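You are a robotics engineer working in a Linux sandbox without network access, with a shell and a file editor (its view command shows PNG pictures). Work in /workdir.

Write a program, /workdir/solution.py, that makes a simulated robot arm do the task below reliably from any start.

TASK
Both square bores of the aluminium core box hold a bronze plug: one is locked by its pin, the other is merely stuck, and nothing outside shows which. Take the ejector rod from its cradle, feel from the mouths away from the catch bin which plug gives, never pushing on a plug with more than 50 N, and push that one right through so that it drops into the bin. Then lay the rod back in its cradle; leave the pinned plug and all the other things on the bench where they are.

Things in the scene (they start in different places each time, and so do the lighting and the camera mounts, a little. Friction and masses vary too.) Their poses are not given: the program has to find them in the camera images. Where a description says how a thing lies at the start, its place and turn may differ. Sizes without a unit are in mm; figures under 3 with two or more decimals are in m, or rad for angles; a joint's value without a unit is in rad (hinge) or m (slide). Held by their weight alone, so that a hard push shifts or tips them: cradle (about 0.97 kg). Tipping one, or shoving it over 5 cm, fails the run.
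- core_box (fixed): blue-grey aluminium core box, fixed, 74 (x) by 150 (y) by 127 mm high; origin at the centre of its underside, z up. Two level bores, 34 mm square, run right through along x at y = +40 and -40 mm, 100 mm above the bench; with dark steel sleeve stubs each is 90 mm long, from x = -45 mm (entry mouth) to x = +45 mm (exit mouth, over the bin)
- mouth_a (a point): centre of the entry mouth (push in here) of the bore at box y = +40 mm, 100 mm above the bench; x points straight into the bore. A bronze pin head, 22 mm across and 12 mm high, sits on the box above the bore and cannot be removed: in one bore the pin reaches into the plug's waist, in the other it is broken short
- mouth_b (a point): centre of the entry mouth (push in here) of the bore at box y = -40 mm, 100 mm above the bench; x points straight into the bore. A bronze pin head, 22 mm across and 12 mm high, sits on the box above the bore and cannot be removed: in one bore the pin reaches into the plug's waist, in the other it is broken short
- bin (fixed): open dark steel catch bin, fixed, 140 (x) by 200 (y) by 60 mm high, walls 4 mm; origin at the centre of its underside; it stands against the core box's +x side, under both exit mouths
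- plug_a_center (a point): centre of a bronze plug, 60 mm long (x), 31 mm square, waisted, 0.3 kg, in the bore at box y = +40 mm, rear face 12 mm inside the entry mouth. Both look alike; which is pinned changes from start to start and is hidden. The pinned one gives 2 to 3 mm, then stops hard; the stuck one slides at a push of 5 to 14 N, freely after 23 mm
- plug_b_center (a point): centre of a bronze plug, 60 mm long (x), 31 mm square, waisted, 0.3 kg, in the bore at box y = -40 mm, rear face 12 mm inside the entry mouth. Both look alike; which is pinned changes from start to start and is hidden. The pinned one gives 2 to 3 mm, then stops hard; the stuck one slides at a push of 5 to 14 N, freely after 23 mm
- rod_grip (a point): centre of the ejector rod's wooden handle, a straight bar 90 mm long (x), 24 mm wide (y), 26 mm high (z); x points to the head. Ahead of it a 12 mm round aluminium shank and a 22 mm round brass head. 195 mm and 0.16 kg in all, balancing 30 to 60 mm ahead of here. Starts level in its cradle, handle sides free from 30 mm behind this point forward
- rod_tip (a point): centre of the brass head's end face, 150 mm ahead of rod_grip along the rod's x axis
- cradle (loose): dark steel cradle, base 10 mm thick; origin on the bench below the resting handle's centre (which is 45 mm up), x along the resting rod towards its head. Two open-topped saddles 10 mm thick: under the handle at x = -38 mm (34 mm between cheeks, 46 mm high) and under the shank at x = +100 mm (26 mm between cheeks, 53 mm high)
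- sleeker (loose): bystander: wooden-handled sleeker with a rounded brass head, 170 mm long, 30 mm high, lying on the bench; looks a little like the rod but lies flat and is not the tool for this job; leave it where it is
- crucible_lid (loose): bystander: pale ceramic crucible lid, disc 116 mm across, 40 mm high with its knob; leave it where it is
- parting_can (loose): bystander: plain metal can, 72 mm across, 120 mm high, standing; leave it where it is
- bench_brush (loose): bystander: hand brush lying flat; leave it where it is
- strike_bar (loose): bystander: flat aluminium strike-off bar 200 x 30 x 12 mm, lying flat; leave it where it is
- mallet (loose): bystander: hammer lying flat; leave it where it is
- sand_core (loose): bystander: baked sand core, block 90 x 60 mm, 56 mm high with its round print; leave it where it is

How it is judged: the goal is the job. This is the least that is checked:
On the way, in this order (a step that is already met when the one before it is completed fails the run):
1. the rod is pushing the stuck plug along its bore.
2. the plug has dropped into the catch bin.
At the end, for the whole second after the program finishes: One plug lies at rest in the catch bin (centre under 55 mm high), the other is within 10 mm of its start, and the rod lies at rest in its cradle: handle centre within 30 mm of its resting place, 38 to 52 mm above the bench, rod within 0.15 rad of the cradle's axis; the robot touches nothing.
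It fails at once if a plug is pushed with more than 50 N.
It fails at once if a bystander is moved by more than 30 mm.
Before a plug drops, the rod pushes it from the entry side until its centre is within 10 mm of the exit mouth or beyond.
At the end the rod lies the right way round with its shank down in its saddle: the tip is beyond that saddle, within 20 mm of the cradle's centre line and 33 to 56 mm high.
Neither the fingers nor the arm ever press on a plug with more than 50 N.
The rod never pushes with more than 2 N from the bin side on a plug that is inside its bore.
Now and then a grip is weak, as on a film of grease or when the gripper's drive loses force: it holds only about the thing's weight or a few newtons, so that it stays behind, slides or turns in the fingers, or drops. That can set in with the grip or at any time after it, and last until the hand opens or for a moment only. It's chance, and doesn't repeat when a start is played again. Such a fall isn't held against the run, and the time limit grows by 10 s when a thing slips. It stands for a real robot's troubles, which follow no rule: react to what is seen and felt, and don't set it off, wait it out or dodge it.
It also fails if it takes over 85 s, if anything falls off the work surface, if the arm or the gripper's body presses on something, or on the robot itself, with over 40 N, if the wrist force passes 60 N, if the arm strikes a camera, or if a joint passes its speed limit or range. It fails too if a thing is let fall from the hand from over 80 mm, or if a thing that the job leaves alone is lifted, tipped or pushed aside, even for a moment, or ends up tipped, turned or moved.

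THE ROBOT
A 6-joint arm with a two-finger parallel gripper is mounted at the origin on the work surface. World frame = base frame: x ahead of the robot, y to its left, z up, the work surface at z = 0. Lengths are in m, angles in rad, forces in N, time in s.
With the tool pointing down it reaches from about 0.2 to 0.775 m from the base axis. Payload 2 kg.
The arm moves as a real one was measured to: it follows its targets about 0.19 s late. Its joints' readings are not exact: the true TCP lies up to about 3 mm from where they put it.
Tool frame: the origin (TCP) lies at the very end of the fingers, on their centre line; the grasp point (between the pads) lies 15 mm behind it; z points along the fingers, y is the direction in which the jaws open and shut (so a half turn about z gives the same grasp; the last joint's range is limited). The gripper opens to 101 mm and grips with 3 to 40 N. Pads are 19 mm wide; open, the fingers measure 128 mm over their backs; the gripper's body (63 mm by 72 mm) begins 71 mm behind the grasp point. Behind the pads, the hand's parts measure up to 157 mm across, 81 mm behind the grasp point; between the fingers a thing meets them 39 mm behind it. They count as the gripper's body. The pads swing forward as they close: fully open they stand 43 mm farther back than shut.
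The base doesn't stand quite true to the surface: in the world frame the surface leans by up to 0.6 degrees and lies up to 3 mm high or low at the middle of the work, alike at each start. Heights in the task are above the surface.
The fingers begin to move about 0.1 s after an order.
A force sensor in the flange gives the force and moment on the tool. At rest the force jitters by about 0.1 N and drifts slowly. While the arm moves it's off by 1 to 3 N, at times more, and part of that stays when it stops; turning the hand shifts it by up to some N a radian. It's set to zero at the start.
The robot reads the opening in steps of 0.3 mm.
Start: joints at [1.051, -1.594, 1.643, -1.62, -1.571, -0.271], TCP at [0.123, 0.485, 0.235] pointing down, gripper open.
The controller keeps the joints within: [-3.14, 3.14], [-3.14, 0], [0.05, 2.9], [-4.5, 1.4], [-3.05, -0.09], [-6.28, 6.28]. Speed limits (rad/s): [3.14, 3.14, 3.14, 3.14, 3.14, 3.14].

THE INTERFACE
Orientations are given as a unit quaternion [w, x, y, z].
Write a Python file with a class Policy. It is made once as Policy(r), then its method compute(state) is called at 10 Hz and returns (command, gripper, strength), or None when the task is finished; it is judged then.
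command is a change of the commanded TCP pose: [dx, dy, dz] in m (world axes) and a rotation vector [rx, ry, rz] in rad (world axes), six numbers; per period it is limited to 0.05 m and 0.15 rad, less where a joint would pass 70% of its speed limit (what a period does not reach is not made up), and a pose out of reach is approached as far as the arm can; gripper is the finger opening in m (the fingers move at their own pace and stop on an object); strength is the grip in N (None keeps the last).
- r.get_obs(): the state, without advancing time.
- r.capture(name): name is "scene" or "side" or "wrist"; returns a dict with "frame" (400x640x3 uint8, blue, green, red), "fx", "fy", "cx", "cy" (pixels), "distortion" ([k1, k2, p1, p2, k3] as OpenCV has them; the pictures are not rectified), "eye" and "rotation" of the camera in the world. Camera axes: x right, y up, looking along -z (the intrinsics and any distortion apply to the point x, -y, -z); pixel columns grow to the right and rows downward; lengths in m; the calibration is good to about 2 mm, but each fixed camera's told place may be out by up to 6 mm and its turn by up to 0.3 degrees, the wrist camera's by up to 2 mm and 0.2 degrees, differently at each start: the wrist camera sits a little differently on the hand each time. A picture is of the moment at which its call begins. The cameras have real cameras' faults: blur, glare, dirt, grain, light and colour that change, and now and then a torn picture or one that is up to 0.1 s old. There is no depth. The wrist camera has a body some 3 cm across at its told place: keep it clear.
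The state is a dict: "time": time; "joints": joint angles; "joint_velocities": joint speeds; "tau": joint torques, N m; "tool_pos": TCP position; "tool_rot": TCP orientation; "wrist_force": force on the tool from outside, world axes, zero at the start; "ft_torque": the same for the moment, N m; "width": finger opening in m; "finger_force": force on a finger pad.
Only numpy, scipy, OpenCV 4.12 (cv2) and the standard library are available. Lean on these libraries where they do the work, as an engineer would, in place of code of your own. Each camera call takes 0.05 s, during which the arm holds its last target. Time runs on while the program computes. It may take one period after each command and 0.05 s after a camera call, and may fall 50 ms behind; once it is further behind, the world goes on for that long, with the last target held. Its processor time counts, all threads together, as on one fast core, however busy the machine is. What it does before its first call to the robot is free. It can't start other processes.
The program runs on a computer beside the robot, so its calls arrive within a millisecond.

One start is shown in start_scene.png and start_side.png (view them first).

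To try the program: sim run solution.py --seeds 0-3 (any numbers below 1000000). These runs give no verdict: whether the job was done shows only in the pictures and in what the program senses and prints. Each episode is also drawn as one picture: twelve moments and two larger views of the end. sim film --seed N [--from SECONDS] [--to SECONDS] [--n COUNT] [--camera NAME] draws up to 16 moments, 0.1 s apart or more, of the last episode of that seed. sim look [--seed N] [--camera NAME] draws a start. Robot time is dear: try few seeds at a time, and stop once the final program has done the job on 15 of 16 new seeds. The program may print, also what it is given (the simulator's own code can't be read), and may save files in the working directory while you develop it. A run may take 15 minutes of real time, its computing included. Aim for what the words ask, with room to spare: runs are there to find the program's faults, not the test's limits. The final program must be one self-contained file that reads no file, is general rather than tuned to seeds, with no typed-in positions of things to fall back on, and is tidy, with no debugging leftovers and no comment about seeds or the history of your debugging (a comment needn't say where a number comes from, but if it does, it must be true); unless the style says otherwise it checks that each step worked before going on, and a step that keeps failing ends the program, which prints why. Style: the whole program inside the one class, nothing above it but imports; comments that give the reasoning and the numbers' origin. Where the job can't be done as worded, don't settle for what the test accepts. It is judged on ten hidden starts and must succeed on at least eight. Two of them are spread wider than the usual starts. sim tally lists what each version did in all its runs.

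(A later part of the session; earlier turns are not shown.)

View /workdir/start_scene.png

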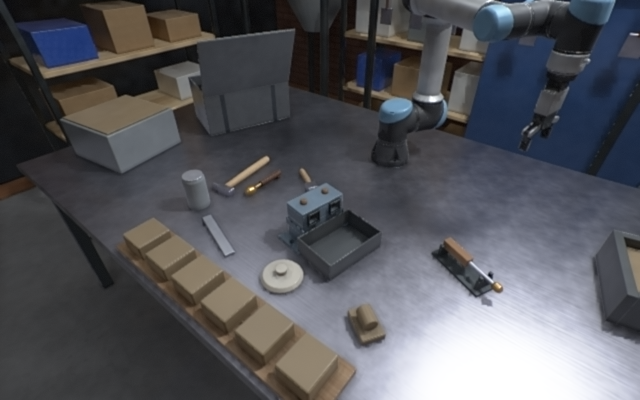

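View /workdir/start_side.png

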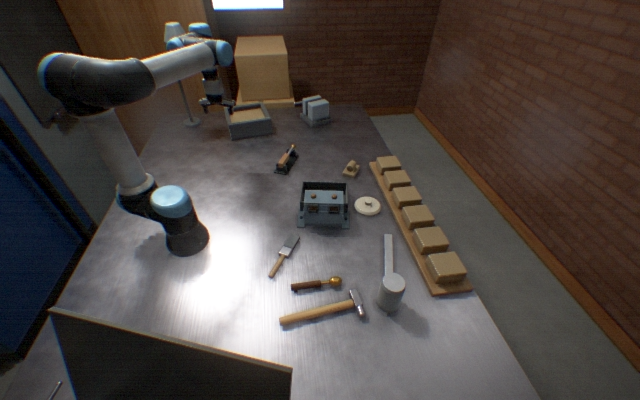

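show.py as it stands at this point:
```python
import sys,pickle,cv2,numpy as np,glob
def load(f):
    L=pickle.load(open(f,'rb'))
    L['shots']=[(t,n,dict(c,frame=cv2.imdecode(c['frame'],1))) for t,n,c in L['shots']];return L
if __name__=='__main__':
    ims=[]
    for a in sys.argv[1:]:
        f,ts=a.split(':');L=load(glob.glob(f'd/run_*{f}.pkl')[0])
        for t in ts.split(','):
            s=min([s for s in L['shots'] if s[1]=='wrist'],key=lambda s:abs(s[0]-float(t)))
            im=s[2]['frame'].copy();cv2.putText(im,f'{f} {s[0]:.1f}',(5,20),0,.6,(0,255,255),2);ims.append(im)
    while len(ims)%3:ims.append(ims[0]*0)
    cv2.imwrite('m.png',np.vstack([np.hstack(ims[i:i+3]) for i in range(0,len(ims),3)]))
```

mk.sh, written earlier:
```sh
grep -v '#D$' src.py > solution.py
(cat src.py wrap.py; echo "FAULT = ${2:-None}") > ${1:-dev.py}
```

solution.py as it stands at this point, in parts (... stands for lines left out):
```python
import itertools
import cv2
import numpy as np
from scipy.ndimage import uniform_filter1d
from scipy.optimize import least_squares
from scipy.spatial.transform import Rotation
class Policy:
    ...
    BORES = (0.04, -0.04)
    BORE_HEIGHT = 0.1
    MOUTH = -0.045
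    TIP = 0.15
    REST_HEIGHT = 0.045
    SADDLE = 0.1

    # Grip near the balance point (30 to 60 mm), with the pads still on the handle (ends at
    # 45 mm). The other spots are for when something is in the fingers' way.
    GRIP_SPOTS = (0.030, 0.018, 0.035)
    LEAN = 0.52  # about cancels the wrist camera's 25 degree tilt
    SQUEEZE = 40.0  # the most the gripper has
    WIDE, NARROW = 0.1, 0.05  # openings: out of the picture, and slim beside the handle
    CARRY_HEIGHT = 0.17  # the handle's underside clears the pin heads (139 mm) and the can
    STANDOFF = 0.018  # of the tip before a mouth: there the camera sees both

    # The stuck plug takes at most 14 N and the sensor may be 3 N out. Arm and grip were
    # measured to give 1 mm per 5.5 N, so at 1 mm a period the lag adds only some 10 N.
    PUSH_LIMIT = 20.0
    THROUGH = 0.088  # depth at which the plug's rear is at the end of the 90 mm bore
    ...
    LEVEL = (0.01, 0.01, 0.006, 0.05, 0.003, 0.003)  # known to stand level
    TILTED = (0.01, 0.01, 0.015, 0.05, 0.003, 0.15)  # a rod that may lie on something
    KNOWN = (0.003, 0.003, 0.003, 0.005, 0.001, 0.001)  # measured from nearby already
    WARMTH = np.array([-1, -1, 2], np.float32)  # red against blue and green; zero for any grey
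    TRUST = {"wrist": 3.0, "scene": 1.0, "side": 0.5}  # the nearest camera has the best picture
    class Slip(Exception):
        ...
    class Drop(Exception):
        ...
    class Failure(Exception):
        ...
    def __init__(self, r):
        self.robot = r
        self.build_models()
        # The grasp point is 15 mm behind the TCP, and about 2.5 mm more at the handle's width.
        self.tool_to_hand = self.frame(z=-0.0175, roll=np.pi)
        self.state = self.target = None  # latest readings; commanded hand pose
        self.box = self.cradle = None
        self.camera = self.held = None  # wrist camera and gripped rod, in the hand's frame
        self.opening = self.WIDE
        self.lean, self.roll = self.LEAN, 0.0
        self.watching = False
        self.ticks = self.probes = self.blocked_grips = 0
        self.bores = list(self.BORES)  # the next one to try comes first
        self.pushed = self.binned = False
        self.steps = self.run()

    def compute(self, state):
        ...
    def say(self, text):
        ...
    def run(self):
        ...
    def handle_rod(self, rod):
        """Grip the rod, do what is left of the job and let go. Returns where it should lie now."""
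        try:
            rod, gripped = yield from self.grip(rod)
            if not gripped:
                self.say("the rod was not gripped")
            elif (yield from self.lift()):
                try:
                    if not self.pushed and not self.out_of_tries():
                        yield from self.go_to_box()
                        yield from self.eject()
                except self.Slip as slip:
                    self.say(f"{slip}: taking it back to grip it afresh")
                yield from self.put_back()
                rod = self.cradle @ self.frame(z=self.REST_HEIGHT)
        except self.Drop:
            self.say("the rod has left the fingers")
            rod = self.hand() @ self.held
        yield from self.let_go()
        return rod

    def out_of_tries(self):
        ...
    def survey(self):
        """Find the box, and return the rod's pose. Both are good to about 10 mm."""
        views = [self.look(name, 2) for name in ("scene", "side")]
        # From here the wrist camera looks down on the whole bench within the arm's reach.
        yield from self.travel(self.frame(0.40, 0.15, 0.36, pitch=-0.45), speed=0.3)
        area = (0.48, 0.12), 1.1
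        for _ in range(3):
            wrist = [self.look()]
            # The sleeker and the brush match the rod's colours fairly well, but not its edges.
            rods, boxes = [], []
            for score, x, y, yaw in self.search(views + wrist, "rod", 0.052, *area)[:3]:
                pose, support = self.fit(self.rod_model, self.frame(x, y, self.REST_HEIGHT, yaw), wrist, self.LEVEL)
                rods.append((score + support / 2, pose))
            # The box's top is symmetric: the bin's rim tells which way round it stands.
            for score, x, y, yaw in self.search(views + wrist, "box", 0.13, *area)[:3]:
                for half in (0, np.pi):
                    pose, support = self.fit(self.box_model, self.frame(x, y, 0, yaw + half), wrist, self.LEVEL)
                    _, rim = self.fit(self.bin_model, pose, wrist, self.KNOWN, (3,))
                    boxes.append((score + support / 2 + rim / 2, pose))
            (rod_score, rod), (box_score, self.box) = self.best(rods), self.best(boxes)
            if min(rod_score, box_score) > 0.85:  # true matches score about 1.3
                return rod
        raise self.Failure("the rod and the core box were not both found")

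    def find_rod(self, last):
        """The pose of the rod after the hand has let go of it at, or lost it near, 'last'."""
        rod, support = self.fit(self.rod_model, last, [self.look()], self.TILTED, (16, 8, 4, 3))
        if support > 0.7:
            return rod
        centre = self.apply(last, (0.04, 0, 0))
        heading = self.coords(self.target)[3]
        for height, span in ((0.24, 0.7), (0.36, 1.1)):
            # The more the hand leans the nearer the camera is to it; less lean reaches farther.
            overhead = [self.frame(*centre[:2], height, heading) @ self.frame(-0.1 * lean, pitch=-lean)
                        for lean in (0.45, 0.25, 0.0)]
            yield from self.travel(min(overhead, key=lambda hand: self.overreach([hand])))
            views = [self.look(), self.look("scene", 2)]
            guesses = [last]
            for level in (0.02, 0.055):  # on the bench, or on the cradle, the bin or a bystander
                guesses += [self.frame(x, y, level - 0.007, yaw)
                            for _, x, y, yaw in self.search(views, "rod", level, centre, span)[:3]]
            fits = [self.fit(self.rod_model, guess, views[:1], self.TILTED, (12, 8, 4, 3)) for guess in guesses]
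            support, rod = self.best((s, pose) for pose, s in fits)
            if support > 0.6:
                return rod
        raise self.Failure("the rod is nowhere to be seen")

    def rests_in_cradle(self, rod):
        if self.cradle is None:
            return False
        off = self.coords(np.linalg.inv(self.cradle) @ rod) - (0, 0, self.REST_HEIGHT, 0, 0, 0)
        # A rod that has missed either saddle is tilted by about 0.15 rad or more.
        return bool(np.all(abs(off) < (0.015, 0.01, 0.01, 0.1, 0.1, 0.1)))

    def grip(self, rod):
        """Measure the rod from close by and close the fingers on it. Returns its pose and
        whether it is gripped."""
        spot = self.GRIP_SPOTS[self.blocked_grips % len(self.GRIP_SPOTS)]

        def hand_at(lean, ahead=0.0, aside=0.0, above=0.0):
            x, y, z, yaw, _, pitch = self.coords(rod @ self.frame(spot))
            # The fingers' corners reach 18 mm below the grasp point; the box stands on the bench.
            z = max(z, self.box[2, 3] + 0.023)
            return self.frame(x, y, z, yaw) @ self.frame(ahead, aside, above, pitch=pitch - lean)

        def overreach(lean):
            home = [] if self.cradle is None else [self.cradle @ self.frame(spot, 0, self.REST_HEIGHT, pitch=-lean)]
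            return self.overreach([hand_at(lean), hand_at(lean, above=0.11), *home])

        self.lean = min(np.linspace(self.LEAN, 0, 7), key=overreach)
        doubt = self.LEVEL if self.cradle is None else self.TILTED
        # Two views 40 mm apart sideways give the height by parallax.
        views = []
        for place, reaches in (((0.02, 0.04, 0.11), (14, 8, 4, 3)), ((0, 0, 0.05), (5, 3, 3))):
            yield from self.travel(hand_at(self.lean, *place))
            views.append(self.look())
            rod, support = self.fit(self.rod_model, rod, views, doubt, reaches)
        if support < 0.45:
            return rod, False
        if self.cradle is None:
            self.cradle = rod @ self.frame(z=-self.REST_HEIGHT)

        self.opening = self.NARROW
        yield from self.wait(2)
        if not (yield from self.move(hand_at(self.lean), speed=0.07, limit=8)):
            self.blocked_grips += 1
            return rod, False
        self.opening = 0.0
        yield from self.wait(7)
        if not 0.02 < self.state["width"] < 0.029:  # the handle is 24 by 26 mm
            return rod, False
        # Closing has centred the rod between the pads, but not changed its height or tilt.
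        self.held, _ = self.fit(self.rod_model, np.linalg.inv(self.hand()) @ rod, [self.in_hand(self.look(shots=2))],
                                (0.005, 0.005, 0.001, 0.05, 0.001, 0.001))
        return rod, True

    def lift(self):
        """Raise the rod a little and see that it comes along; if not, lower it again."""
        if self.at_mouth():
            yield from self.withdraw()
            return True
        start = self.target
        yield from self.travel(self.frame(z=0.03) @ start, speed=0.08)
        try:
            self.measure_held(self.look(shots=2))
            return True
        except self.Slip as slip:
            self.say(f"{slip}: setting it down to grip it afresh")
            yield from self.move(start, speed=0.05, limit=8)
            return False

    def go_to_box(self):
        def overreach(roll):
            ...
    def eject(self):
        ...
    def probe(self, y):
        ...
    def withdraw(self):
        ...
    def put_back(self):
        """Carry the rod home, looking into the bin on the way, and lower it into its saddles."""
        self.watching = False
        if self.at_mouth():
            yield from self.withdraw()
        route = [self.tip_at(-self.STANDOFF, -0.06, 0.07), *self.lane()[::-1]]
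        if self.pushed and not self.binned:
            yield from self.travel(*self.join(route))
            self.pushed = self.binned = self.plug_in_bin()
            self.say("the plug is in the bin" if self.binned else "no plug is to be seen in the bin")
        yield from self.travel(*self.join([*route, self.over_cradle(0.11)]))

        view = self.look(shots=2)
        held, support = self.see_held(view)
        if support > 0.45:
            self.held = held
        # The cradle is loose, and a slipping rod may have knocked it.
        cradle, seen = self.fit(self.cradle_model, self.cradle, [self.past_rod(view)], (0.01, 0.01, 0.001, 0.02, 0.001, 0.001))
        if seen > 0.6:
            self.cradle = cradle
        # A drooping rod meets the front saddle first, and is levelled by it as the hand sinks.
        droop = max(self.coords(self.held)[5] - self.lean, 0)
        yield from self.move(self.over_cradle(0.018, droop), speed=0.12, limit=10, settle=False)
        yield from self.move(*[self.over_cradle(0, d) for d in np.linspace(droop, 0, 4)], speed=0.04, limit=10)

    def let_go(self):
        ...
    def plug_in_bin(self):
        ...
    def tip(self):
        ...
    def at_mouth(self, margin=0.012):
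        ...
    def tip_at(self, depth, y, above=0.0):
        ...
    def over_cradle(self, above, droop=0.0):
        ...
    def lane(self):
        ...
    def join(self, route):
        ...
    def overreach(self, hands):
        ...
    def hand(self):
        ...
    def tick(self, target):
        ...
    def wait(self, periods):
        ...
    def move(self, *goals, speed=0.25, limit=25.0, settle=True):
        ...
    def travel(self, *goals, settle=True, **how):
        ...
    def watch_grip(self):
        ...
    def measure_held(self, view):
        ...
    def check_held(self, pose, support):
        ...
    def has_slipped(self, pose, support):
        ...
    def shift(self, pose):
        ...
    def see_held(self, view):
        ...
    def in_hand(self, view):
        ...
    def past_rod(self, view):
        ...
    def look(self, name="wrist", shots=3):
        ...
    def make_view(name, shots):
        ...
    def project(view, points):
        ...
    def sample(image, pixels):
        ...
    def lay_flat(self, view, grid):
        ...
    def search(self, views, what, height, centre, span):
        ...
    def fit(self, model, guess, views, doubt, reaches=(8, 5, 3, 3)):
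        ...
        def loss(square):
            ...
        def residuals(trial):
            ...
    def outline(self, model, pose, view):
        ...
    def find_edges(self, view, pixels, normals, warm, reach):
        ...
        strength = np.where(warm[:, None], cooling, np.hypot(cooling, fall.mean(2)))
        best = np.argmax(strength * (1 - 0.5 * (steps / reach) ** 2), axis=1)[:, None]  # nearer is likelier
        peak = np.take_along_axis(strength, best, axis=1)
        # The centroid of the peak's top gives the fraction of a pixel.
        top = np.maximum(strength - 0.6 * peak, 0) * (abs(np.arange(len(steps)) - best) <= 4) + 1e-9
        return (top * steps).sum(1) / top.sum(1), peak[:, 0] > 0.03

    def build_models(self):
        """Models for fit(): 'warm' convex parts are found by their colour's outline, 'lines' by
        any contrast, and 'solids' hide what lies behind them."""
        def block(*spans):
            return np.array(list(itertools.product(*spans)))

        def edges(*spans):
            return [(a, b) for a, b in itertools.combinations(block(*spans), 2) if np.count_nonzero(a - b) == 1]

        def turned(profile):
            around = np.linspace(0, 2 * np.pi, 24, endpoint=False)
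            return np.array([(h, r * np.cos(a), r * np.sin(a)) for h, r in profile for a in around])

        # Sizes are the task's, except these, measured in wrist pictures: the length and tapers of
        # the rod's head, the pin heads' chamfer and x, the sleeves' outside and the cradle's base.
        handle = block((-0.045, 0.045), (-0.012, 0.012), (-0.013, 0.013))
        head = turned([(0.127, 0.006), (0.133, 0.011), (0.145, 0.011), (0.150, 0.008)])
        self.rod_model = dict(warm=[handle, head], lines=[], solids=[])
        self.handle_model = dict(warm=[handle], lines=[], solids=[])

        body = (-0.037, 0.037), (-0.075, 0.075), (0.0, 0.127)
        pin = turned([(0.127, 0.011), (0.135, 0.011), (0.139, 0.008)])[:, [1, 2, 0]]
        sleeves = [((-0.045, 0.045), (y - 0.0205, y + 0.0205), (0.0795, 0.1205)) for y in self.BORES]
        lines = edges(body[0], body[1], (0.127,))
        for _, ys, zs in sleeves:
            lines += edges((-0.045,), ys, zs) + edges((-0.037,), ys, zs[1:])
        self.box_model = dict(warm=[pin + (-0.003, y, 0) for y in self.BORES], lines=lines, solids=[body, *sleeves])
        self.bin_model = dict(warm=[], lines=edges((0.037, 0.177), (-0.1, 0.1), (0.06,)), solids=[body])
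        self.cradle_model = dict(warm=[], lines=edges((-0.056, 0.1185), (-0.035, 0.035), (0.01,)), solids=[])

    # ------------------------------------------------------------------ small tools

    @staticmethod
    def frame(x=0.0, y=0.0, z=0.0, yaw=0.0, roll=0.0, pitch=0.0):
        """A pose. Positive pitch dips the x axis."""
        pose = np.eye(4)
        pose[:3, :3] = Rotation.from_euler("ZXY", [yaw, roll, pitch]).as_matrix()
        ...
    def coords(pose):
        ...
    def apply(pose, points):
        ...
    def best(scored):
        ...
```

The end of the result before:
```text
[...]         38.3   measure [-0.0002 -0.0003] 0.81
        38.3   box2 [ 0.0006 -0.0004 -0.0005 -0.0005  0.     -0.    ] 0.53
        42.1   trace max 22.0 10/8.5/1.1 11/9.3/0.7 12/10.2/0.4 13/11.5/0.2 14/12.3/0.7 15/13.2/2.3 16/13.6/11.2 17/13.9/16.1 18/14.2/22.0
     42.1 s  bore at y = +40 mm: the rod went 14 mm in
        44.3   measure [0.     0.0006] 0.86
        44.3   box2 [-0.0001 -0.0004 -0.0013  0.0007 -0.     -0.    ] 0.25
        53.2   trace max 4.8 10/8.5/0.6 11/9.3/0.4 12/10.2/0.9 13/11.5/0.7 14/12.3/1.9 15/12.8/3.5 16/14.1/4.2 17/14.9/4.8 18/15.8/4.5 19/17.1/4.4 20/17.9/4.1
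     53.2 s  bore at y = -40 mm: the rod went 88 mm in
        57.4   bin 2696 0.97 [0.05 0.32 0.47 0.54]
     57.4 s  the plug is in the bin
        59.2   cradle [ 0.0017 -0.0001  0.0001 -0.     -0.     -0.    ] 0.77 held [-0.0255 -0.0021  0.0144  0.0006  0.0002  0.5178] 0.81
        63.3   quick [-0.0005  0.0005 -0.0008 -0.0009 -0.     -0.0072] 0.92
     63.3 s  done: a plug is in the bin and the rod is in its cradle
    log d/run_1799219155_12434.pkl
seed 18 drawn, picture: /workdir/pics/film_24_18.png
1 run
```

```bash
cd /workdir; sed -i 's/self.over_cradle(0, d) for d/self.over_cradle(0.001, d) for d/' src.py
sh mk.sh f1.py "('drop','y>.13 and x<.15 and z>.15')"; sh mk.sh f2.py "('drop','abs(y)<.06 and abs(z-.1)<.01 and x>-.04')"
sh mk.sh f3.py "('drop','abs(y)<.06 and abs(z-.1)<.01 and x>.0')"; sh mk.sh f4.py "('drop','s.binned and np.linalg.norm(s.hand()[:3,3]-s.cradle[:3,3])<.12')"
for i in 1 2 3 4; do sim run f$i.py --seeds $((21+i)) > o$i & done; wait; cat o1 o2 o3 o4
```

```text
seed 22: ran (87.05 s, 1.95 s of it while the program computed)
  peaks (forces smoothed over 0.04 s; joint_speed as a share of its limit): {'wrist_N': 54.08, 'joint_speed': 0.42}
  printed:
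         2.2   survey [1.34 0.84 1.  ] [1.57 1.01 0.73 0.73 0.79 0.69]
         5.4   rod [ 0.3954  0.2735  0.0393  1.0329 -0.0002  0.0001] 0.77 lean 0.52
         7.7   grip 0.02332 36.073654890060425
         7.7   held0 [-0.0254 -0.0023  0.0146  0.0046  0.0028  0.5205] 0.83
         8.7   measure [-0.     -0.0068] 0.8
         8.7   roll 0.0 [ 0.623 -0.075 -0.005  1.64   0.    -0.   ]
       INJECT drop 11.3
        11.7   wide 0.0 0.1509433962264151
        12.2   wide 0.08 0.16129032258064516
     12.5 s  the rod has left the fingers
        14.5   quick [0. 0. 0. 0. 0. 0.] 0.0
        15.3   find [(array([ 0.533, -0.294,  0.175,  1.686,  0.   , -0.01 ]), 0.03), (array([ 0.427, -0.164,  0.005,  1.424, -0.   , -0.001]), 0.83), (array([ 0.363, -0.156,  0.012, -1.4  , -0.   ,  0.014]), 0.3), (array([ 0.589, -0.241,  0.012, -0.335,  0.   , -0.134]), 0.32), (array([ 0.433, -0.176,  0.034,  1.44 ,  0.   ,  0.07 ]), 0.67), (array([ 0.376, -0.168,  0.04 ,  1.776,  0.   ,  0.041]), 0.29), (array([ 0.426, -0.348,  0.048, -0.   ,  0.   ,  0.   ]), 0.0)]
        18.4   rod [ 0.4276 -0.1665  0.0112  1.4309 -0.0002  0.0351] 0.85 lean 0.52
        20.7   grip 0.024909999999999998 34.65949773788452
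        20.7   held0 [-0.0292 -0.0022  0.0075  0.0035  0.0024  0.5199] 0.75
        21.7   measure [ 0.     -0.0007] 0.71
        21.7   roll 0.0 [ 0.623 -0.075 -0.005  1.64   0.    -0.   ]
        23.8   wide 0.55 0.5647058823529412
        24.2   box [ 0.0039 -0.0054  0.0005 -0.0001 -0.0001 -0.0003] [0.73, 0.28, 0.73, 0.4, 0.71]
        25.5   wide 0.52 0.5060240963855421
        25.9   wide 0.56 0.5301204819277109
        25.9   measure [-0.0018  0.0156] 0.56
        25.9   box2 [ 0.0004 -0.     -0.0005 -0.0003  0.     -0.    ] 0.64
        26.5   wide 0.55 0.524390243902439
        27.8   wide 0.64 0.547945205479452
        35.6   trace max 4.1 10/8.5/0.6 11/9.3/0.9 12/10.2/1.1 13/11.5/0.5 14/12.1/3.3 15/12.8/3.3 16/14.1/2.9 17/14.9/3.0 18/15.8/3.0 19/17.1/3.2 20/17.9/2.9
     35.6 s  bore at y = +40 mm: the rod went 88 mm in
        39.4   bin 1844 0.97 [0.02 0.12 0.27 0.33]
     39.4 s  the plug is in the bin
        41.4   cradle [ 0.0005  0.0022  0.      0.0013 -0.     -0.    ] 0.76 held [-0.0292 -0.0022  0.0077  0.0035  0.0024  0.5263] 0.71
        43.2   blocked [-3.9 -4.5 32.4]
        45.3   quick [ 0.0008 -0.0008  0.0147  0.001  -0.      0.0755] 0.93
        47.3   rod [ 0.3955  0.2753  0.0507  1.0372 -0.0002  0.0677] 0.85 lean 0.52
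        49.6   grip 0.024909999999999998 35.2950257062912
        49.6   held0 [-0.0255 -0.0019  0.0145  0.0018  0.0013  0.5206] 0.72
        50.6   measure [ 0.    -0.003] 0.76
        51.6   cradle [-0.0001 -0.0012  0.0001 -0.0013 -0.     -0.    ] 0.82 held [-0.0254 -0.002   0.0146  0.0021  0.0015  0.5169] 0.76
        53.3   blocked [-5.4 -5.7 47. ]
        55.4   quick [ 0.002  -0.0018  0.0156  0.0012 -0.      0.0833] 0.91
        57.4   rod [ 0.3978  0.2752  0.0501  1.0349 -0.0003  0.0654] 0.81 lean 0.52
        59.6   grip 0.024909999999999998 35.392722487449646
        59.6   held0 [-0.0254 -0.0019  0.0146  0.0009  0.0005  0.5206] 0.73
        60.6   measure [ 0.     -0.0049] 0.75
        61.6   cradle [ 0.0001  0.      0.0001 -0.0001 -0.     -0.    ] 0.83 held [-0.0254 -0.0019  0.0147  0.0016  0.0009  0.5151] 0.76
        63.3   blocked [-5.4 -5.1 42.1]
        65.4   quick [ 0.0017 -0.0016  0.0159  0.0016 -0.      0.0854] 0.91
        67.4   rod [ 0.3976  0.2751  0.0511  1.0354 -0.0003  0.0703] 0.84 lean 0.52
        69.7   grip 0.024909999999999998 35.33126771450043
        69.7   held0 [-0.0255 -0.002   0.0145  0.0022  0.0014  0.5206] 0.75
        70.7   measure [-0.     -0.0029] 0.76
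        71.7   cradle [-0.0001 -0.0001  0.0001  0.0001 -0.     -0.    ] 0.82 held [-0.0254 -0.002   0.0146  0.0025  0.0016  0.5171] 0.75
        73.3   blocked [-2.1 -2.  14.7]
        75.4   quick [ 0.0004 -0.0006  0.0168  0.0013 -0.      0.0903] 0.92
        77.4   rod [ 0.3962  0.2745  0.0489  1.0352 -0.0004  0.0609] 0.84 lean 0.52
        79.6   grip 0.025175 35.44583201408386
        79.6   held0 [-0.0255 -0.0019  0.0146  0.0016  0.001   0.5206] 0.75
        80.6   measure [ 0.     -0.0072] 0.75
        81.6   cradle [-0.     -0.      0.0001  0.0001 -0.     -0.    ] 0.82 held [-0.0262 -0.0022  0.0151  0.0037  0.0021  0.5805] 0.79
        83.3   blocked [-3.8 -3.3 27.1]
    log d/run_1799219447_6452.pkl
        85.5   quick [ 0.0012 -0.0005  0.0167  0.0002 -0.      0.0899] 0.91
     85.5 s  giving up: the job is not done after six grips of the rod
    log d/run_1799219447_6452.pkl
seed 22 drawn, picture: /workdir/pics/film_28_22.png
1 run
seed 23: ran (34.71 s, 1.16 s of it while the program computed)
  peaks (forces smoothed over 0.04 s; joint_speed as a share of its limit): {'wrist_N': 49.35, 'joint_speed': 0.61}
  printed:
         2.2   survey [1.3  0.74 0.91] [1.39 1.11 0.66 0.79 0.64 0.63]
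         5.7   rod [ 0.3639  0.3145  0.0415  0.4635 -0.0002  0.0002] 0.78 lean 0.52
         8.0   grip 0.02332 36.23047113418579
         8.0   held0 [-0.0252 -0.0022  0.0142  0.0025  0.0012  0.5207] 0.78
         9.0   measure [-0.  0.] 0.8
         9.0   roll 0.0 [ 0.512 -0.117 -0.003  1.661 -0.    -0.   ]
        13.6   box [ 0.0018 -0.008   0.0002  0.0017 -0.0001 -0.0001] [0.7, 0.25, 0.69, 0.28, 0.71]
        15.1   measure [ 0.    -0.006] 0.79
        15.1   box2 [-0.0002  0.0002  0.0011  0.0013 -0.      0.    ] 0.86
       INJECT drop 17.7
        18.1   wide 0.05 0.24
        18.5   wide 0.1 0.2727272727272727
     18.8 s  the rod has left the fingers
        20.8   quick [ 0.0022  0.0088 -0.0021 -0.0757 -0.      0.0041] 0.21
        21.9   find [(array([ 0.488, -0.301,  0.104,  1.6  , -0.   , -0.015]), 0.2), (array([ 0.362, -0.246,  0.017,  1.126, -0.   ,  0.021]), 0.46), (array([ 0.486, -0.322,  0.011, -1.774, -0.   ,  0.025]), 0.78), (array([ 0.543, -0.224,  0.006,  0.718,  0.   ,  0.137]), 0.15), (array([ 0.482, -0.322,  0.057, -1.823,  0.   , -0.004]), 0.45), (array([ 0.37 , -0.248,  0.04 , -2.068,  0.   ,  0.06 ]), 0.41), (array([ 0.524, -0.213,  0.051,  1.914,  0.   , -0.017]), 0.4)]
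        26.8   rod [ 0.4831 -0.3195  0.0111 -1.7865 -0.0011  0.1064] 0.49 lean 0.52
        28.0   blocked [-4.7  5.1 36.2]
     28.1 s  the rod was not gripped
        30.1   quick [ 0.0001  0.0004  0.0008 -0.004  -0.      0.0253] 0.64
        31.4   find [(array([ 0.484, -0.319,  0.008, -1.793, -0.002,  0.104]), 0.6), (array([ 0.556, -0.211,  0.017,  0.702,  0.   , -0.007]), 0.39), (array([ 0.317, -0.375,  0.008,  3.131,  0.   ,  0.006]), 0.5), (array([ 0.484, -0.321,  0.009, -1.78 , -0.   , -0.004]), 0.58), (array([ 0.335, -0.372,  0.042, -3.132,  0.   , -0.013]), 0.27), (array([ 0.479, -0.326,  0.055, -1.745, -0.   ,  0.006]), 0.21), (array([ 0.457, -0.374,  0.036, -0.027, -0.   ,  0.119]), 0.33)]
        32.8   find [(array([ 0.484, -0.319,  0.012, -1.79 , -0.001,  0.112]), 0.38), (array([ 0.318, -0.375,  0.011,  3.08 ,  0.   , -0.016]), 0.42), (array([ 0.483, -0.32 ,  0.013, -1.76 , -0.   , -0.01 ]), 0.31), (array([ 0.546, -0.221,  0.011,  0.613,  0.   ,  0.003]), 0.24), (array([ 0.332, -0.373,  0.044,  3.141,  0.   ,  0.   ]), 0.4), (array([ 0.481, -0.323,  0.048, -1.74 ,  0.   ,  0.002]), 0.18), (array([ 0.597, -0.163,  0.048,  0.611,  0.   ,  0.   ]), 0.0)]
     32.8 s  giving up: the rod is nowhere to be seen
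    log d/run_1799219446_6445.pkl
seed 23 drawn, picture: /workdir/pics/film_25_23.png
1 run
seed 24: ran (46.89 s, 1.19 s of it while the program computed)
  peaks (forces smoothed over 0.04 s; joint_speed as a share of its limit): {'wrist_N': 8.28, 'joint_speed': 0.45}
  printed:
         2.2   survey [1.13 0.83 0.78] [1.29 0.99 0.72 0.74 0.71 0.73]
         5.7   rod [ 0.4331  0.3612  0.0408  0.7676 -0.0002  0.0003] 0.87 lean 0.52
         8.0   grip 0.02332 36.398717164993286
         8.0   held0 [-0.0256 -0.0003  0.0145 -0.0014 -0.0009  0.5205] 0.84
         9.0   measure [-0.     -0.0003] 0.82
         9.0   roll 0.0 [ 0.521 -0.1   -0.002  1.558 -0.    -0.   ]
       INJECT drop 9.5
         9.7   wide 0.37 0.5789473684210527
         9.7   wide 0.4 0.4342105263157895
        10.3   wide 0.05 0.13333333333333333
     10.6 s  the rod has left the fingers
        12.6   quick [-0.  0.  0.  0.  0. -0.] 0.0
        13.4   find [(array([ 0.417,  0.255,  0.156,  0.951, -0.   ,  0.003]), 0.0), (array([0.432, 0.365, 0.013, 0.776, 0.   , 0.044]), 0.55), (array([ 0.714,  0.328,  0.014, -2.781, -0.   ,  0.04 ]), 0.18), (array([ 0.734,  0.079,  0.01 ,  1.48 , -0.   , -0.017]), 0.11), (array([0.434, 0.361, 0.038, 0.774, 0.   , 0.009]), 0.66), (array([ 0.692,  0.319,  0.047, -2.953,  0.   , -0.024]), 0.17), (array([ 0.704,  0.096,  0.049,  1.657,  0.   , -0.005]), 0.1)]
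        16.2   rod [0.434  0.3572 0.0427 0.7769 0.0001 0.0227] 0.87 lean 0.52
        18.4   grip 0.023055 36.34308457374573
        18.4   held0 [-0.0258 -0.0002  0.0148 -0.0016 -0.0007  0.5204] 0.8
        19.4   measure [-0.    -0.011] 0.84
        19.4   roll 0.0 [ 0.521 -0.1   -0.002  1.558 -0.    -0.   ]
        24.2   box [ 0.0006 -0.0019 -0.0019  0.0067 -0.0001 -0.0003] [0.71, 0.37, 0.72, 0.37, 0.71]
        25.0   wide 0.59 0.5866666666666667
        25.9   measure [-0.0002  0.0033] 0.8
        25.9   box2 [ 0.0004 -0.0004 -0.0007 -0.0006  0.     -0.    ] 0.85
        26.7   wide 0.61 0.5555555555555556
        34.9   trace max 4.7 10/8.3/0.8 11/9.5/0.3 12/10.3/0.5 13/10.9/4.4 14/12.0/3.9 15/12.8/3.5 16/13.7/3.9 17/15.0/3.2 18/15.8/3.3 19/16.7/3.9 20/18.0/4.5
     34.9 s  bore at y = +40 mm: the rod went 88 mm in
        38.9   bin 3040 0.97 [0.12 0.21 0.48 0.59]
     38.9 s  the plug is in the bin
        41.3   cradle [ 0.0001  0.0013  0.     -0.0007 -0.     -0.    ] 1.0 held [-0.0257 -0.0003  0.0148 -0.0001  0.0002  0.511 ] 0.83
        45.4   quick [-0.0001  0.0003  0.0049  0.0028 -0.      0.0354] 0.93
     45.4 s  done: a plug is in the bin and the rod is in its cradle
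    log d/run_1799219446_6446.pkl
seed 24 drawn, picture: /workdir/pics/film_26_24.png
1 run
seed 25: ran (36.69 s, 1.14 s of it while the program computed)
  peaks (forces smoothed over 0.04 s; joint_speed as a share of its limit): {'wrist_N': 32.78, 'joint_speed': 0.45}
  printed:
         2.2   survey [1.34 0.86 0.68] [1.19 0.97 0.72 0.68 0.5  0.56]
         6.1   rod [ 0.4063  0.3927  0.0415  0.6366 -0.0002  0.0002] 0.79 lean 0.52
         8.5   grip 0.023055 36.41297221183777
         8.5   held0 [-0.0256 -0.0007  0.0147  0.0003 -0.0001  0.5205] 0.8
         9.5   measure [ 0.     -0.0025] 0.82
         9.5   roll 0.0 [ 0.581 -0.101 -0.006  1.497  0.    -0.   ]
        14.2   box [ 0.0017 -0.0041  0.0015 -0.0058 -0.     -0.0002] [0.72, 0.33, 0.72, 0.24, 0.72]
        15.2   wide 0.62 0.5428571428571428
        15.9   measure [ 0.0001 -0.0062] 0.76
        15.9   box2 [ 0.0003 -0.0008  0.0001  0.0003  0.      0.    ] 0.86
        17.6   wide 0.63 0.5164835164835165
        25.0   trace max 4.1 10/8.3/0.7 11/9.2/0.4 12/10.5/0.6 13/11.1/3.8 14/11.8/3.9 15/13.1/3.4 16/13.9/2.9 17/14.8/2.8 18/16.1/3.1 19/16.9/3.1 20/17.8/4.1
     25.0 s  bore at y = +40 mm: the rod went 88 mm in
        28.9   bin 2256 0.97 [0.03 0.15 0.53 0.61]
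     28.9 s  the plug is in the bin
        31.4   cradle [ 0.0004  0.0018 -0.      0.0001  0.      0.    ] 1.0 held [-0.0256 -0.0007  0.0148  0.002   0.0009  0.5204] 0.77
       INJECT drop 32.1
        33.1   blocked [-5.1 -3.7 24.1]
        35.2   quick [0.0021 0.0003 0.0027 0.0015 0.     0.0189] 0.92
     35.2 s  done: a plug is in the bin and the rod is in its cradle
    log d/run_1799219446_6448.pkl
seed 25 drawn, picture: /workdir/pics/film_27_25.png
1 run
```

```bash
cd /workdir; python3 show.py 6452:15.3,18.4,25.9,41.4,45.3,47.3 6445:21.9,26.8,31.4; sim film --seed 22 --from 41.5 --to 45 --n 12 --camera scene;  sim film --seed 23 --from 17.5 --to 19.5 --n 12 --camera scene
```

View /workdir/m.png

```text
picture: /workdir/pics/part_1_22.png
picture: /workdir/pics/part_2_23.png
```

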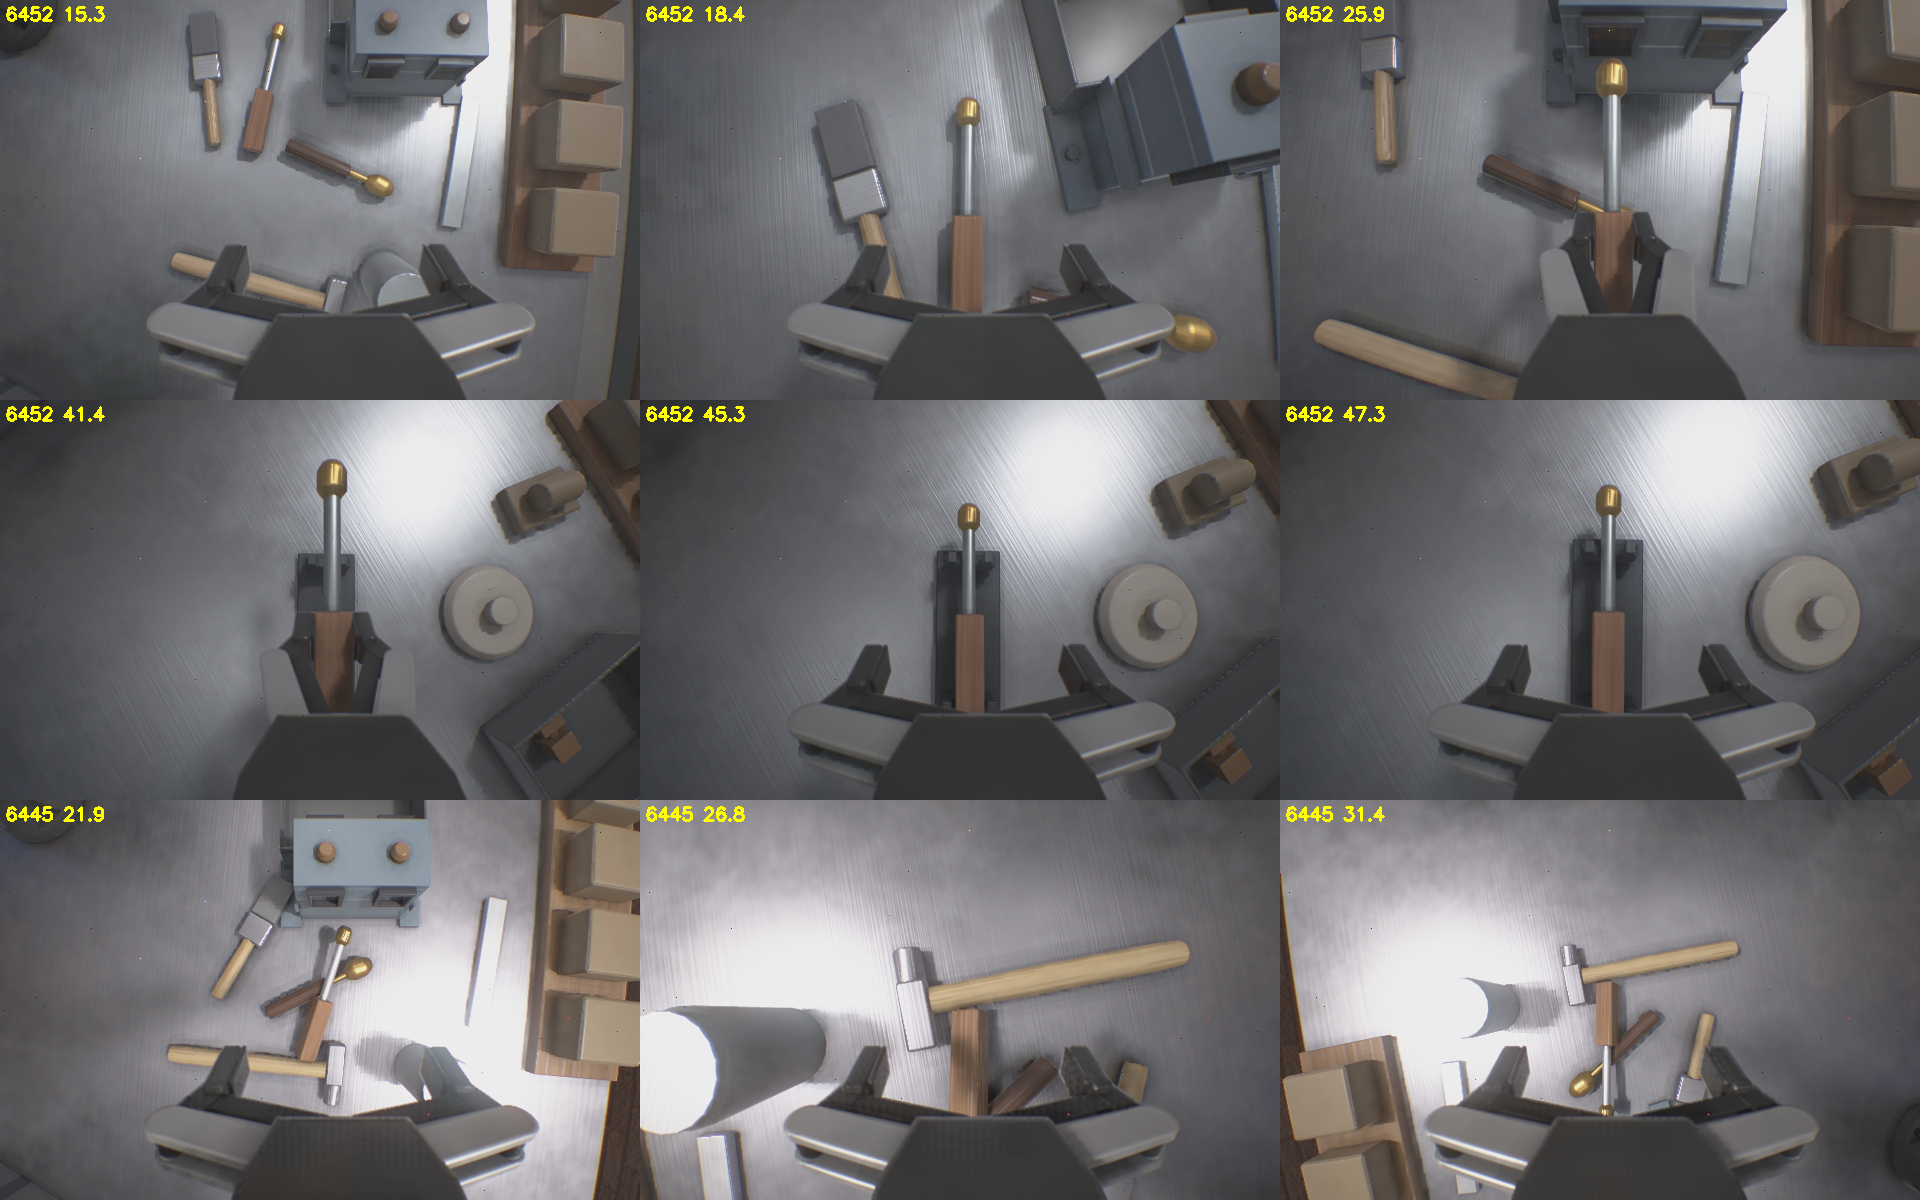

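```bash
cd /workdir; python3 - <<'E'
s=open('src.py').read()
def rep(a,b,n=1):
    global s
    assert s.count(a)>=1,a
    s=s.replace(a,b)
rep('''        self.build_models()
        # The grasp''','''        self.build_models()
        self.build_rod_models(0.024)
        # The grasp''')
rep('''            rod = self.hand() @ self.held
        yield''','''            rod = self.hand() @ self.held
            self.build_rod_models(0.025)  # it may have landed on any side
        yield''')
rep('''        rod, support = self.fit(self.rod_model, last, [self.look()], self.TILTED, (16, 8, 4, 3))
''','''        support, rod = self.fit_loose_rod(last, self.look())
''')
rep("        if support > 0.7:\n            return rod","        if support > 0.65:\n            return rod")
rep('''                guesses += [self.frame(x, y, level - 0.007, yaw)
                            for _, x, y, yaw in self.search(views, "rod", level, centre, span)[:3]]
            fits = [self.fit(self.rod_model, guess, views[:1], self.TILTED, (12, 8, 4, 3)) for guess in guesses]
            self.dbg("find", [(self.coords(p).round(3), round(float(s), 2)) for p, s in fits])  #D
            support, rod = self.best((s, pose) for pose, s in fits)
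            if support > 0.6:
                return rod
        raise self.Failure("the rod is nowhere to be seen")
''','''                guesses += [self.frame(x, y, level - 0.007, yaw + half) for half in (0, np.pi)
                            for _, x, y, yaw in self.search(views, "rod", level, centre, span)[:3]]
            support, rod = self.best(self.fit_loose_rod(guess, views[0]) for guess in guesses)
            self.dbg("find", self.coords(rod).round(3), [round(float(self.fit_loose_rod(g, views[0])[0]), 2) for g in guesses])  #D
            if support > 0.55:
                return rod
        raise self.Failure("the rod is nowhere to be seen")

    def fit_loose_rod(self, guess, view):
        """Support and pose. The head counts as much as the far longer outline of the handle,
        which fits just as well back to front."""
        rod, support = self.fit(self.rod_model, guess, [view], self.TILTED, (14, 8, 4, 3))
        _, head = self.fit(self.head_model, rod, [view], self.KNOWN, (3,))
        return (support + head) / 2, rod
''')
rep('''for half in (0, np.pi)
                            for _, x, y, yaw in self.search(views, "rod", level, centre, span)[:3]]''','''
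                            for _, x, y, yaw in self.search(views, "rod", level, centre, span)[:3]
                            for half in (0, np.pi)]''')
rep("yaw + half) \n","yaw + half)\n")
rep('''        doubt = self.LEVEL if self.cradle is None else self.TILTED
        # Two views 40 mm apart sideways give the height by parallax.''','''        undisturbed = self.cradle is None
        doubt = self.LEVEL if undisturbed else self.TILTED
        # Two views 60 mm apart sideways give the height by parallax.''')
rep("(0.02, 0.04, 0.11)","(0.03, 0.06, 0.11)")
rep('''        if self.cradle is None:
            self.cradle = rod @''','''        if undisturbed:
            self.cradle = rod @''')
rep('''        if not (yield from self.move(hand_at(self.lean), speed=0.07, limit=8)):
''','''        # Beside a rod that has fallen something may lie under the fingers, so they go slowly.
        yield from self.move(hand_at(self.lean, above=0.03), speed=0.07, limit=6, settle=False)
        if not (yield from self.move(hand_at(self.lean), speed=0.06 if undisturbed else 0.02, limit=6)):
''')
rep('''        # Closing has centred''','''        # The opening tells which side is up (the pads give 1 mm), and with that how high it lay.
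        self.build_rod_models(0.026 if self.state["width"] > 0.0241 else 0.024)
        rod, _ = self.fit(self.rod_model, rod, views, doubt, (3, 3))
        self.dbg("refit", self.coords(rod).round(4), round(_, 2))  #D
        # Closing has centred''')
rep('''        yield from self.move(self.over_cradle(0.018, droop), speed=0.12, limit=10, settle=False)
''','''        # The last stretch, from above the saddles' cheeks, is slow enough to stop gently on them.
        yield from self.move(self.over_cradle(0.02, droop), speed=0.12, limit=10)
''')
rep("speed=0.04, limit=10)","speed=0.02, limit=8)")
rep("yield from self.move(start, speed=0.05, limit=8)","yield from self.move(start, speed=0.02, limit=8)")
rep("WIDE, NARROW = 0.1, 0.05","WIDE, NARROW = 0.1, 0.045")
i=s.index("    def build_models");j=s.index("    # ------------------------------------------------------------------ small tools")
s=s[:i]+'''    def build_models(self):
        """Models for fit(): 'warm' convex parts are found by their colour's outline, 'lines' by
        any contrast, and 'solids' hide what lies behind them."""
        def edges(*spans):
            corners = np.array(list(itertools.product(*spans)))
            return [(a, b) for a, b in itertools.combinations(corners, 2) if np.count_nonzero(a - b) == 1]

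        def turned(profile):
            around = np.linspace(0, 2 * np.pi, 24, endpoint=False)
            return np.array([(h, r * np.cos(a), r * np.sin(a)) for h, r in profile for a in around])

        # Sizes are the task's, except these, measured in wrist pictures: the length and tapers of
        # the rod's head, the pin heads' chamfer and x, the sleeves' outside and the cradle's base.
        head = turned([(0.127, 0.006), (0.133, 0.011), (0.145, 0.011), (0.150, 0.008)])
        self.head_model = dict(warm=[head], lines=[], solids=[])
'''+s[s.index("        body = (-0.037",i):j].rstrip()+'''

    def build_rod_models(self, width):
        """The handle is 24 by 26 mm. Taking the wrong side for its top misjudges its height by
        up to 15 mm, so the models follow how it lies."""
        half, high = width / 2, 0.025 - width / 2
        handle = np.array(list(itertools.product((-0.045, 0.045), (-half, half), (-high, high))))
        self.handle_model = dict(warm=[handle], lines=[], solids=[])
        self.rod_model = dict(warm=[handle, *self.head_model["warm"]], lines=[], solids=[])

'''+s[j:]
open('src.py','w').write(s)
E
sh mk.sh f1.py "('drop','y>.13 and x<.15 and z>.15')"; sh mk.sh f2.py "('drop','abs(y)<.06 and abs(z-.1)<.01 and .05>x>-.04')"
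sh mk.sh f3.py "('drop','abs(y)<.06 and abs(z-.1)<.01 and .05>x>.0')"; sh mk.sh f4.py "('drop','s.pushed and y>.14')"
for i in 1 2 3 4; do sim run f$i.py --seeds $((21+i)) > o$i & done; wait; cat o1 o2 o3 o4 | grep -v -e wide -e trace
```

```text
seed 22: ran (49.78 s, 1.97 s of it while the program computed)
  peaks (forces smoothed over 0.04 s; joint_speed as a share of its limit): {'wrist_N': 7.6, 'joint_speed': 0.42}
  printed:
         2.2   survey [1.34 0.84 1.  ] [1.57 1.01 0.73 0.73 0.79 0.69]
         5.5   rod [ 0.3952  0.273   0.0412  1.0349 -0.0001  0.0003] 0.82 lean 0.52
         8.3   grip 0.02332 35.370349287986755
         8.3   refit [ 0.3952  0.2731  0.0409  1.0341 -0.0002  0.0006] 0.85
         8.3   held0 [-0.0253 -0.0023  0.0139  0.004   0.0025  0.5207] 0.8
         9.3   measure [-0.      0.0021] 0.8
         9.3   roll 0.0 [ 0.623 -0.075 -0.005  1.64   0.    -0.   ]
       INJECT drop 11.8
     13.0 s  the rod has left the fingers
        15.0   quick [-0.  0.  0.  0.  0.  0.] 0.0
        15.8   find [ 0.422 -0.161  0.002  1.401  0.    -0.007] [0.15, 0.8, 0.27, 0.18, 0.22, 0.3, 0.52, 0.54, 0.15, 0.0, 0.0, 0.18, 0.16]
        19.3   rod [ 0.4238 -0.1649  0.013   1.4098 -0.0009  0.0519] 0.83 lean 0.52
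        22.9   grip 0.024909999999999998 34.65364158153534
        22.9   refit [ 0.424  -0.1647  0.0082  1.4101 -0.0009  0.0261] 0.78
        22.9   held0 [-0.0303 -0.003   0.0043  0.0091  0.0045  0.494 ] 0.72
        23.9   measure [ 0.0001 -0.0056] 0.72
        23.9   roll 0.0 [ 0.623 -0.075 -0.005  1.64   0.    -0.   ]
        26.4   box [ 0.0038 -0.0054  0.0004 -0.0006 -0.0001 -0.0003] [0.74, 0.25, 0.74, 0.39, 0.73]
        28.1   measure [ 0.0024 -0.0803] 0.8
        28.1   box2 [ 0.0001  0.0001 -0.0002 -0.0001  0.     -0.    ] 0.66
     37.6 s  bore at y = +40 mm: the rod went 88 mm in
        41.4   bin 1892 0.97 [0.02 0.11 0.27 0.33]
     41.4 s  the plug is in the bin
        43.4   cradle [ 0.0005  0.0017  0.      0.001  -0.     -0.    ] 1.0 held [-0.0345 -0.0031 -0.0025  0.0111  0.0022  0.4288] 0.75
        48.3   quick [ 0.0019  0.0006 -0.0013  0.0057  0.      0.0029] 0.85
     48.3 s  done: a plug is in the bin and the rod is in its cradle
    log d/run_1799219812_31091.pkl
seed 22 drawn, picture: /workdir/pics/film_29_22.png
1 run
seed 23: ran (60.7 s, 1.1 s of it while the program computed)
  peaks (forces smoothed over 0.04 s; joint_speed as a share of its limit): {'wrist_N': 26.36, 'joint_speed': 0.63}
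  printed:
         2.2   survey [1.3  0.74 0.91] [1.39 1.11 0.66 0.79 0.64 0.63]
         5.6   rod [ 0.3636  0.3144  0.0423  0.4629 -0.0001  0.0003] 0.86 lean 0.52
         8.4   grip 0.02332 35.452653765678406
         8.4   refit [ 0.3638  0.3145  0.0418  0.4621 -0.0002  0.0005] 0.85
         8.4   held0 [-0.0253 -0.0023  0.0137  0.0024  0.0012  0.5209] 0.8
         9.4   measure [-0.      0.0007] 0.78
         9.4   roll 0.0 [ 0.512 -0.117 -0.003  1.661 -0.    -0.   ]
        14.0   box [ 0.0019 -0.0079  0.0001  0.0009 -0.     -0.0002] [0.74, 0.25, 0.73, 0.25, 0.73]
        15.5   measure [ 0.0001 -0.005 ] 0.77
        15.5   box2 [-0.0002  0.0001  0.0012  0.0017 -0.0001  0.    ] 0.91
       INJECT drop 18.1
     19.1 s  the rod has slid -3 mm and turned -0.00 rad in the fingers: taking it back to grip it afresh
     19.4 s  the rod has left the fingers
        21.4   quick [ 0.003   0.0084 -0.0089 -0.0756 -0.     -0.0221] 0.34
        22.4   find [ 0.487 -0.321  0.017  1.491 -0.    -0.027] [0.21, 0.41, 0.25, 0.96, 0.49, 0.1, 0.34, 0.95, 0.37, 0.08, 0.1, 0.62, 0.04]
        25.3   rod [ 0.4878 -0.324   0.0226  1.4953 -0.0002 -0.1151] 0.71 lean 0.52
        28.9   grip 0.024909999999999998 35.90979337692261
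        28.9   refit [ 0.4881 -0.3238  0.0183  1.4974 -0.0005 -0.1529] 0.67
        28.9   held0 [-0.0268 -0.0027  0.01    0.0043  0.0025  0.4822] 0.75
        29.9   measure [-0.0001  0.0058] 0.85
        29.9   roll 0.0 [ 0.519 -0.115 -0.002  1.664 -0.    -0.   ]
        31.4   box [ 0.0001  0.0002 -0.0009  0.0004 -0.0001 -0.0002] [0.71, 0.7, 0.7, 0.71, 0.71]
        32.9   measure [-0.0001 -0.0036] 0.78
        32.9   box2 [-0.0002 -0.      0.0011  0.001  -0.      0.    ] 0.85
     37.1 s  bore at y = +40 mm: the rod went 15 mm in
        39.2   measure [ 0.     -0.0001] 0.79
        39.2   box2 [ 0.0009 -0.0006  0.0001  0.0002  0.     -0.    ] 0.82
     48.1 s  bore at y = -40 mm: the rod went 88 mm in
        52.3   bin 2940 0.97 [0.05 0.29 0.59 0.62]
     52.3 s  the plug is in the bin
        54.6   cradle [ 0.0001  0.0017  0.     -0.0006 -0.      0.    ] 0.89 held [-0.0267 -0.0028  0.0097  0.0048  0.0027  0.4921] 0.76
        57.1   blocked [1.2 0.6 8.3]
        59.2   quick [ 0.0003  0.0007 -0.0001  0.0012 -0.      0.0103] 0.84
     59.2 s  done: a plug is in the bin and the rod is in its cradle
    log d/run_1799219813_31098.pkl
seed 23 drawn, picture: /workdir/pics/film_31_23.png
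1 run
seed 24: ran (59.01 s, 1.36 s of it while the program computed)
  peaks (forces smoothed over 0.04 s; joint_speed as a share of its limit): {'wrist_N': 7.14, 'joint_speed': 0.45}
  printed:
         2.2   survey [1.13 0.83 0.78] [1.29 0.99 0.72 0.74 0.71 0.73]
         5.7   rod [ 0.4327  0.361   0.0418  0.7667 -0.      0.0004] 0.8 lean 0.52
         8.5   grip 0.02332 35.61430871486664
         8.5   refit [ 0.4328  0.3611  0.0413  0.7665 -0.0001  0.0007] 0.84
         8.5   held0 [-0.0256 -0.0002  0.014  -0.0017 -0.0009  0.5208] 0.83
         9.5   measure [-0.      0.0005] 0.83
         9.5   roll 0.0 [ 0.521 -0.1   -0.002  1.558 -0.    -0.   ]
        14.2   box [ 0.0004 -0.0019 -0.0018  0.006  -0.0001 -0.0003] [0.72, 0.42, 0.71, 0.3, 0.71]
        15.9   measure [-0.0003  0.0038] 0.77
        15.9   box2 [ 0.0002 -0.0002 -0.0003 -0.      0.     -0.    ] 0.82
       INJECT drop 22.2
     23.3 s  the rod has slid 0 mm and turned 0.00 rad in the fingers: taking it back to grip it afresh
     23.5 s  the rod has left the fingers
        25.5   quick [ 0.0018 -0.0042 -0.0039  0.0281  0.      0.0517] 0.5
        26.6   find [ 0.438 -0.287  0.008  1.186 -0.     0.071] [0.56, 1.0, 0.45, 0.21, 0.28, 0.0, 0.21, 0.24, 0.15, 0.59, 0.06, 0.94, 0.43]
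        29.5   rod [ 0.4402 -0.2874  0.0125  1.1793 -0.0005  0.0591] 0.79 lean 0.52
        33.2   grip 0.024645 35.385897159576416
        33.2   refit [ 0.4405 -0.2873  0.0056  1.1806 -0.0003  0.0187] 0.87
        33.2   held0 [-0.0319 -0.0001  0.0007 -0.0001  0.0003  0.4794] 0.88
        34.2   measure [ 0.0004 -0.0075] 0.87
        34.2   roll 0.0 [ 0.523 -0.1   -0.004  1.564 -0.    -0.   ]
        35.8   box [-0.      0.0005  0.      0.002  -0.0002 -0.0003] [0.69, 0.68, 0.7, 0.39, 0.69]
        37.4   measure [ 0.0002 -0.0066] 0.78
        37.4   box2 [ 0.0001 -0.0006 -0.0003 -0.0009  0.     -0.    ] 0.85
     46.3 s  bore at y = +40 mm: the rod went 88 mm in
        50.1   bin 3000 0.97 [0.12 0.21 0.49 0.59]
     50.1 s  the plug is in the bin
        52.5   cradle [ 0.0003  0.0014  0.     -0.0006 -0.     -0.    ] 1.0 held [-0.0323 -0.0003  0.0008  0.0012  0.001   0.4714] 0.8
        57.5   quick [ 0.0004  0.0003  0.0022  0.0014 -0.      0.0301] 0.87
     57.5 s  done: a plug is in the bin and the rod is in its cradle
    log d/run_1799219812_31102.pkl
seed 24 drawn, picture: /workdir/pics/film_32_24.png
1 run
seed 25: ran (50.64 s, 1.09 s of it while the program computed)
  peaks (forces smoothed over 0.04 s; joint_speed as a share of its limit): {'wrist_N': 7.75, 'joint_speed': 0.45}
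  printed:
         2.2   survey [1.34 0.86 0.68] [1.19 0.97 0.72 0.68 0.5  0.56]
         6.1   rod [0.4062 0.3927 0.0414 0.6351 0.0001 0.0003] 0.89 lean 0.52
         8.9   grip 0.02332 35.595014691352844
         8.9   refit [0.4062 0.3927 0.0412 0.6349 0.0001 0.0004] 0.89
         8.9   held0 [-0.0256 -0.0008  0.0145  0.0011  0.0008  0.5205] 0.77
         9.9   measure [ 0.     -0.0039] 0.82
         9.9   roll 0.0 [ 0.581 -0.101 -0.006  1.497  0.    -0.   ]
        14.6   box [ 0.0017 -0.0042  0.0015 -0.0057 -0.0001 -0.0002] [0.72, 0.37, 0.72, 0.24, 0.74]
        16.2   measure [ 0.0001 -0.0045] 0.76
        16.2   box2 [ 0.0002 -0.0007  0.0001  0.0004  0.      0.    ] 0.89
     25.1 s  bore at y = +40 mm: the rod went 88 mm in
       INJECT drop 27.9
     29.0 s  the rod has left the fingers
        31.0   quick [-0.0001 -0.0124  0.0028 -0.0053  0.     -0.0112] 0.11
        31.9   find [ 0.269 -0.158  0.015  0.515  0.    -0.058] [0.1, 1.0, 0.0, 0.07, 0.23, 0.66, 0.08, 0.0, 0.0, 0.11, 0.25, 0.54, 0.0]
        34.9   rod [ 0.2718 -0.1562  0.0138  0.4957  0.0003 -0.0465] 0.59 lean 0.52
        38.6   grip 0.023055 35.391998291015625
        38.6   refit [ 0.2715 -0.1557  0.0095  0.4916  0.0005 -0.0851] 0.86
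        38.6   held0 [-0.0293 -0.0009  0.0075  0.0017  0.0013  0.4815] 0.77
        39.6   measure [ 0.0002 -0.0085] 0.79
        41.7   bin 2216 0.97 [0.03 0.14 0.52 0.61]
     41.7 s  the plug is in the bin
        44.2   cradle [ 0.0003  0.002  -0.      0.0002  0.      0.    ] 0.86 held [-0.0303 -0.0012  0.0079  0.0056  0.0033  0.5455] 0.78
        47.0   blocked [-1.6 -1.9  8.7]
        49.1   quick [0.0004 0.0004 0.0017 0.0072 0.     0.0126] 0.85
     49.1 s  done: a plug is in the bin and the rod is in its cradle
    log d/run_1799219812_31094.pkl
seed 25 drawn, picture: /workdir/pics/film_30_25.png
1 run
```

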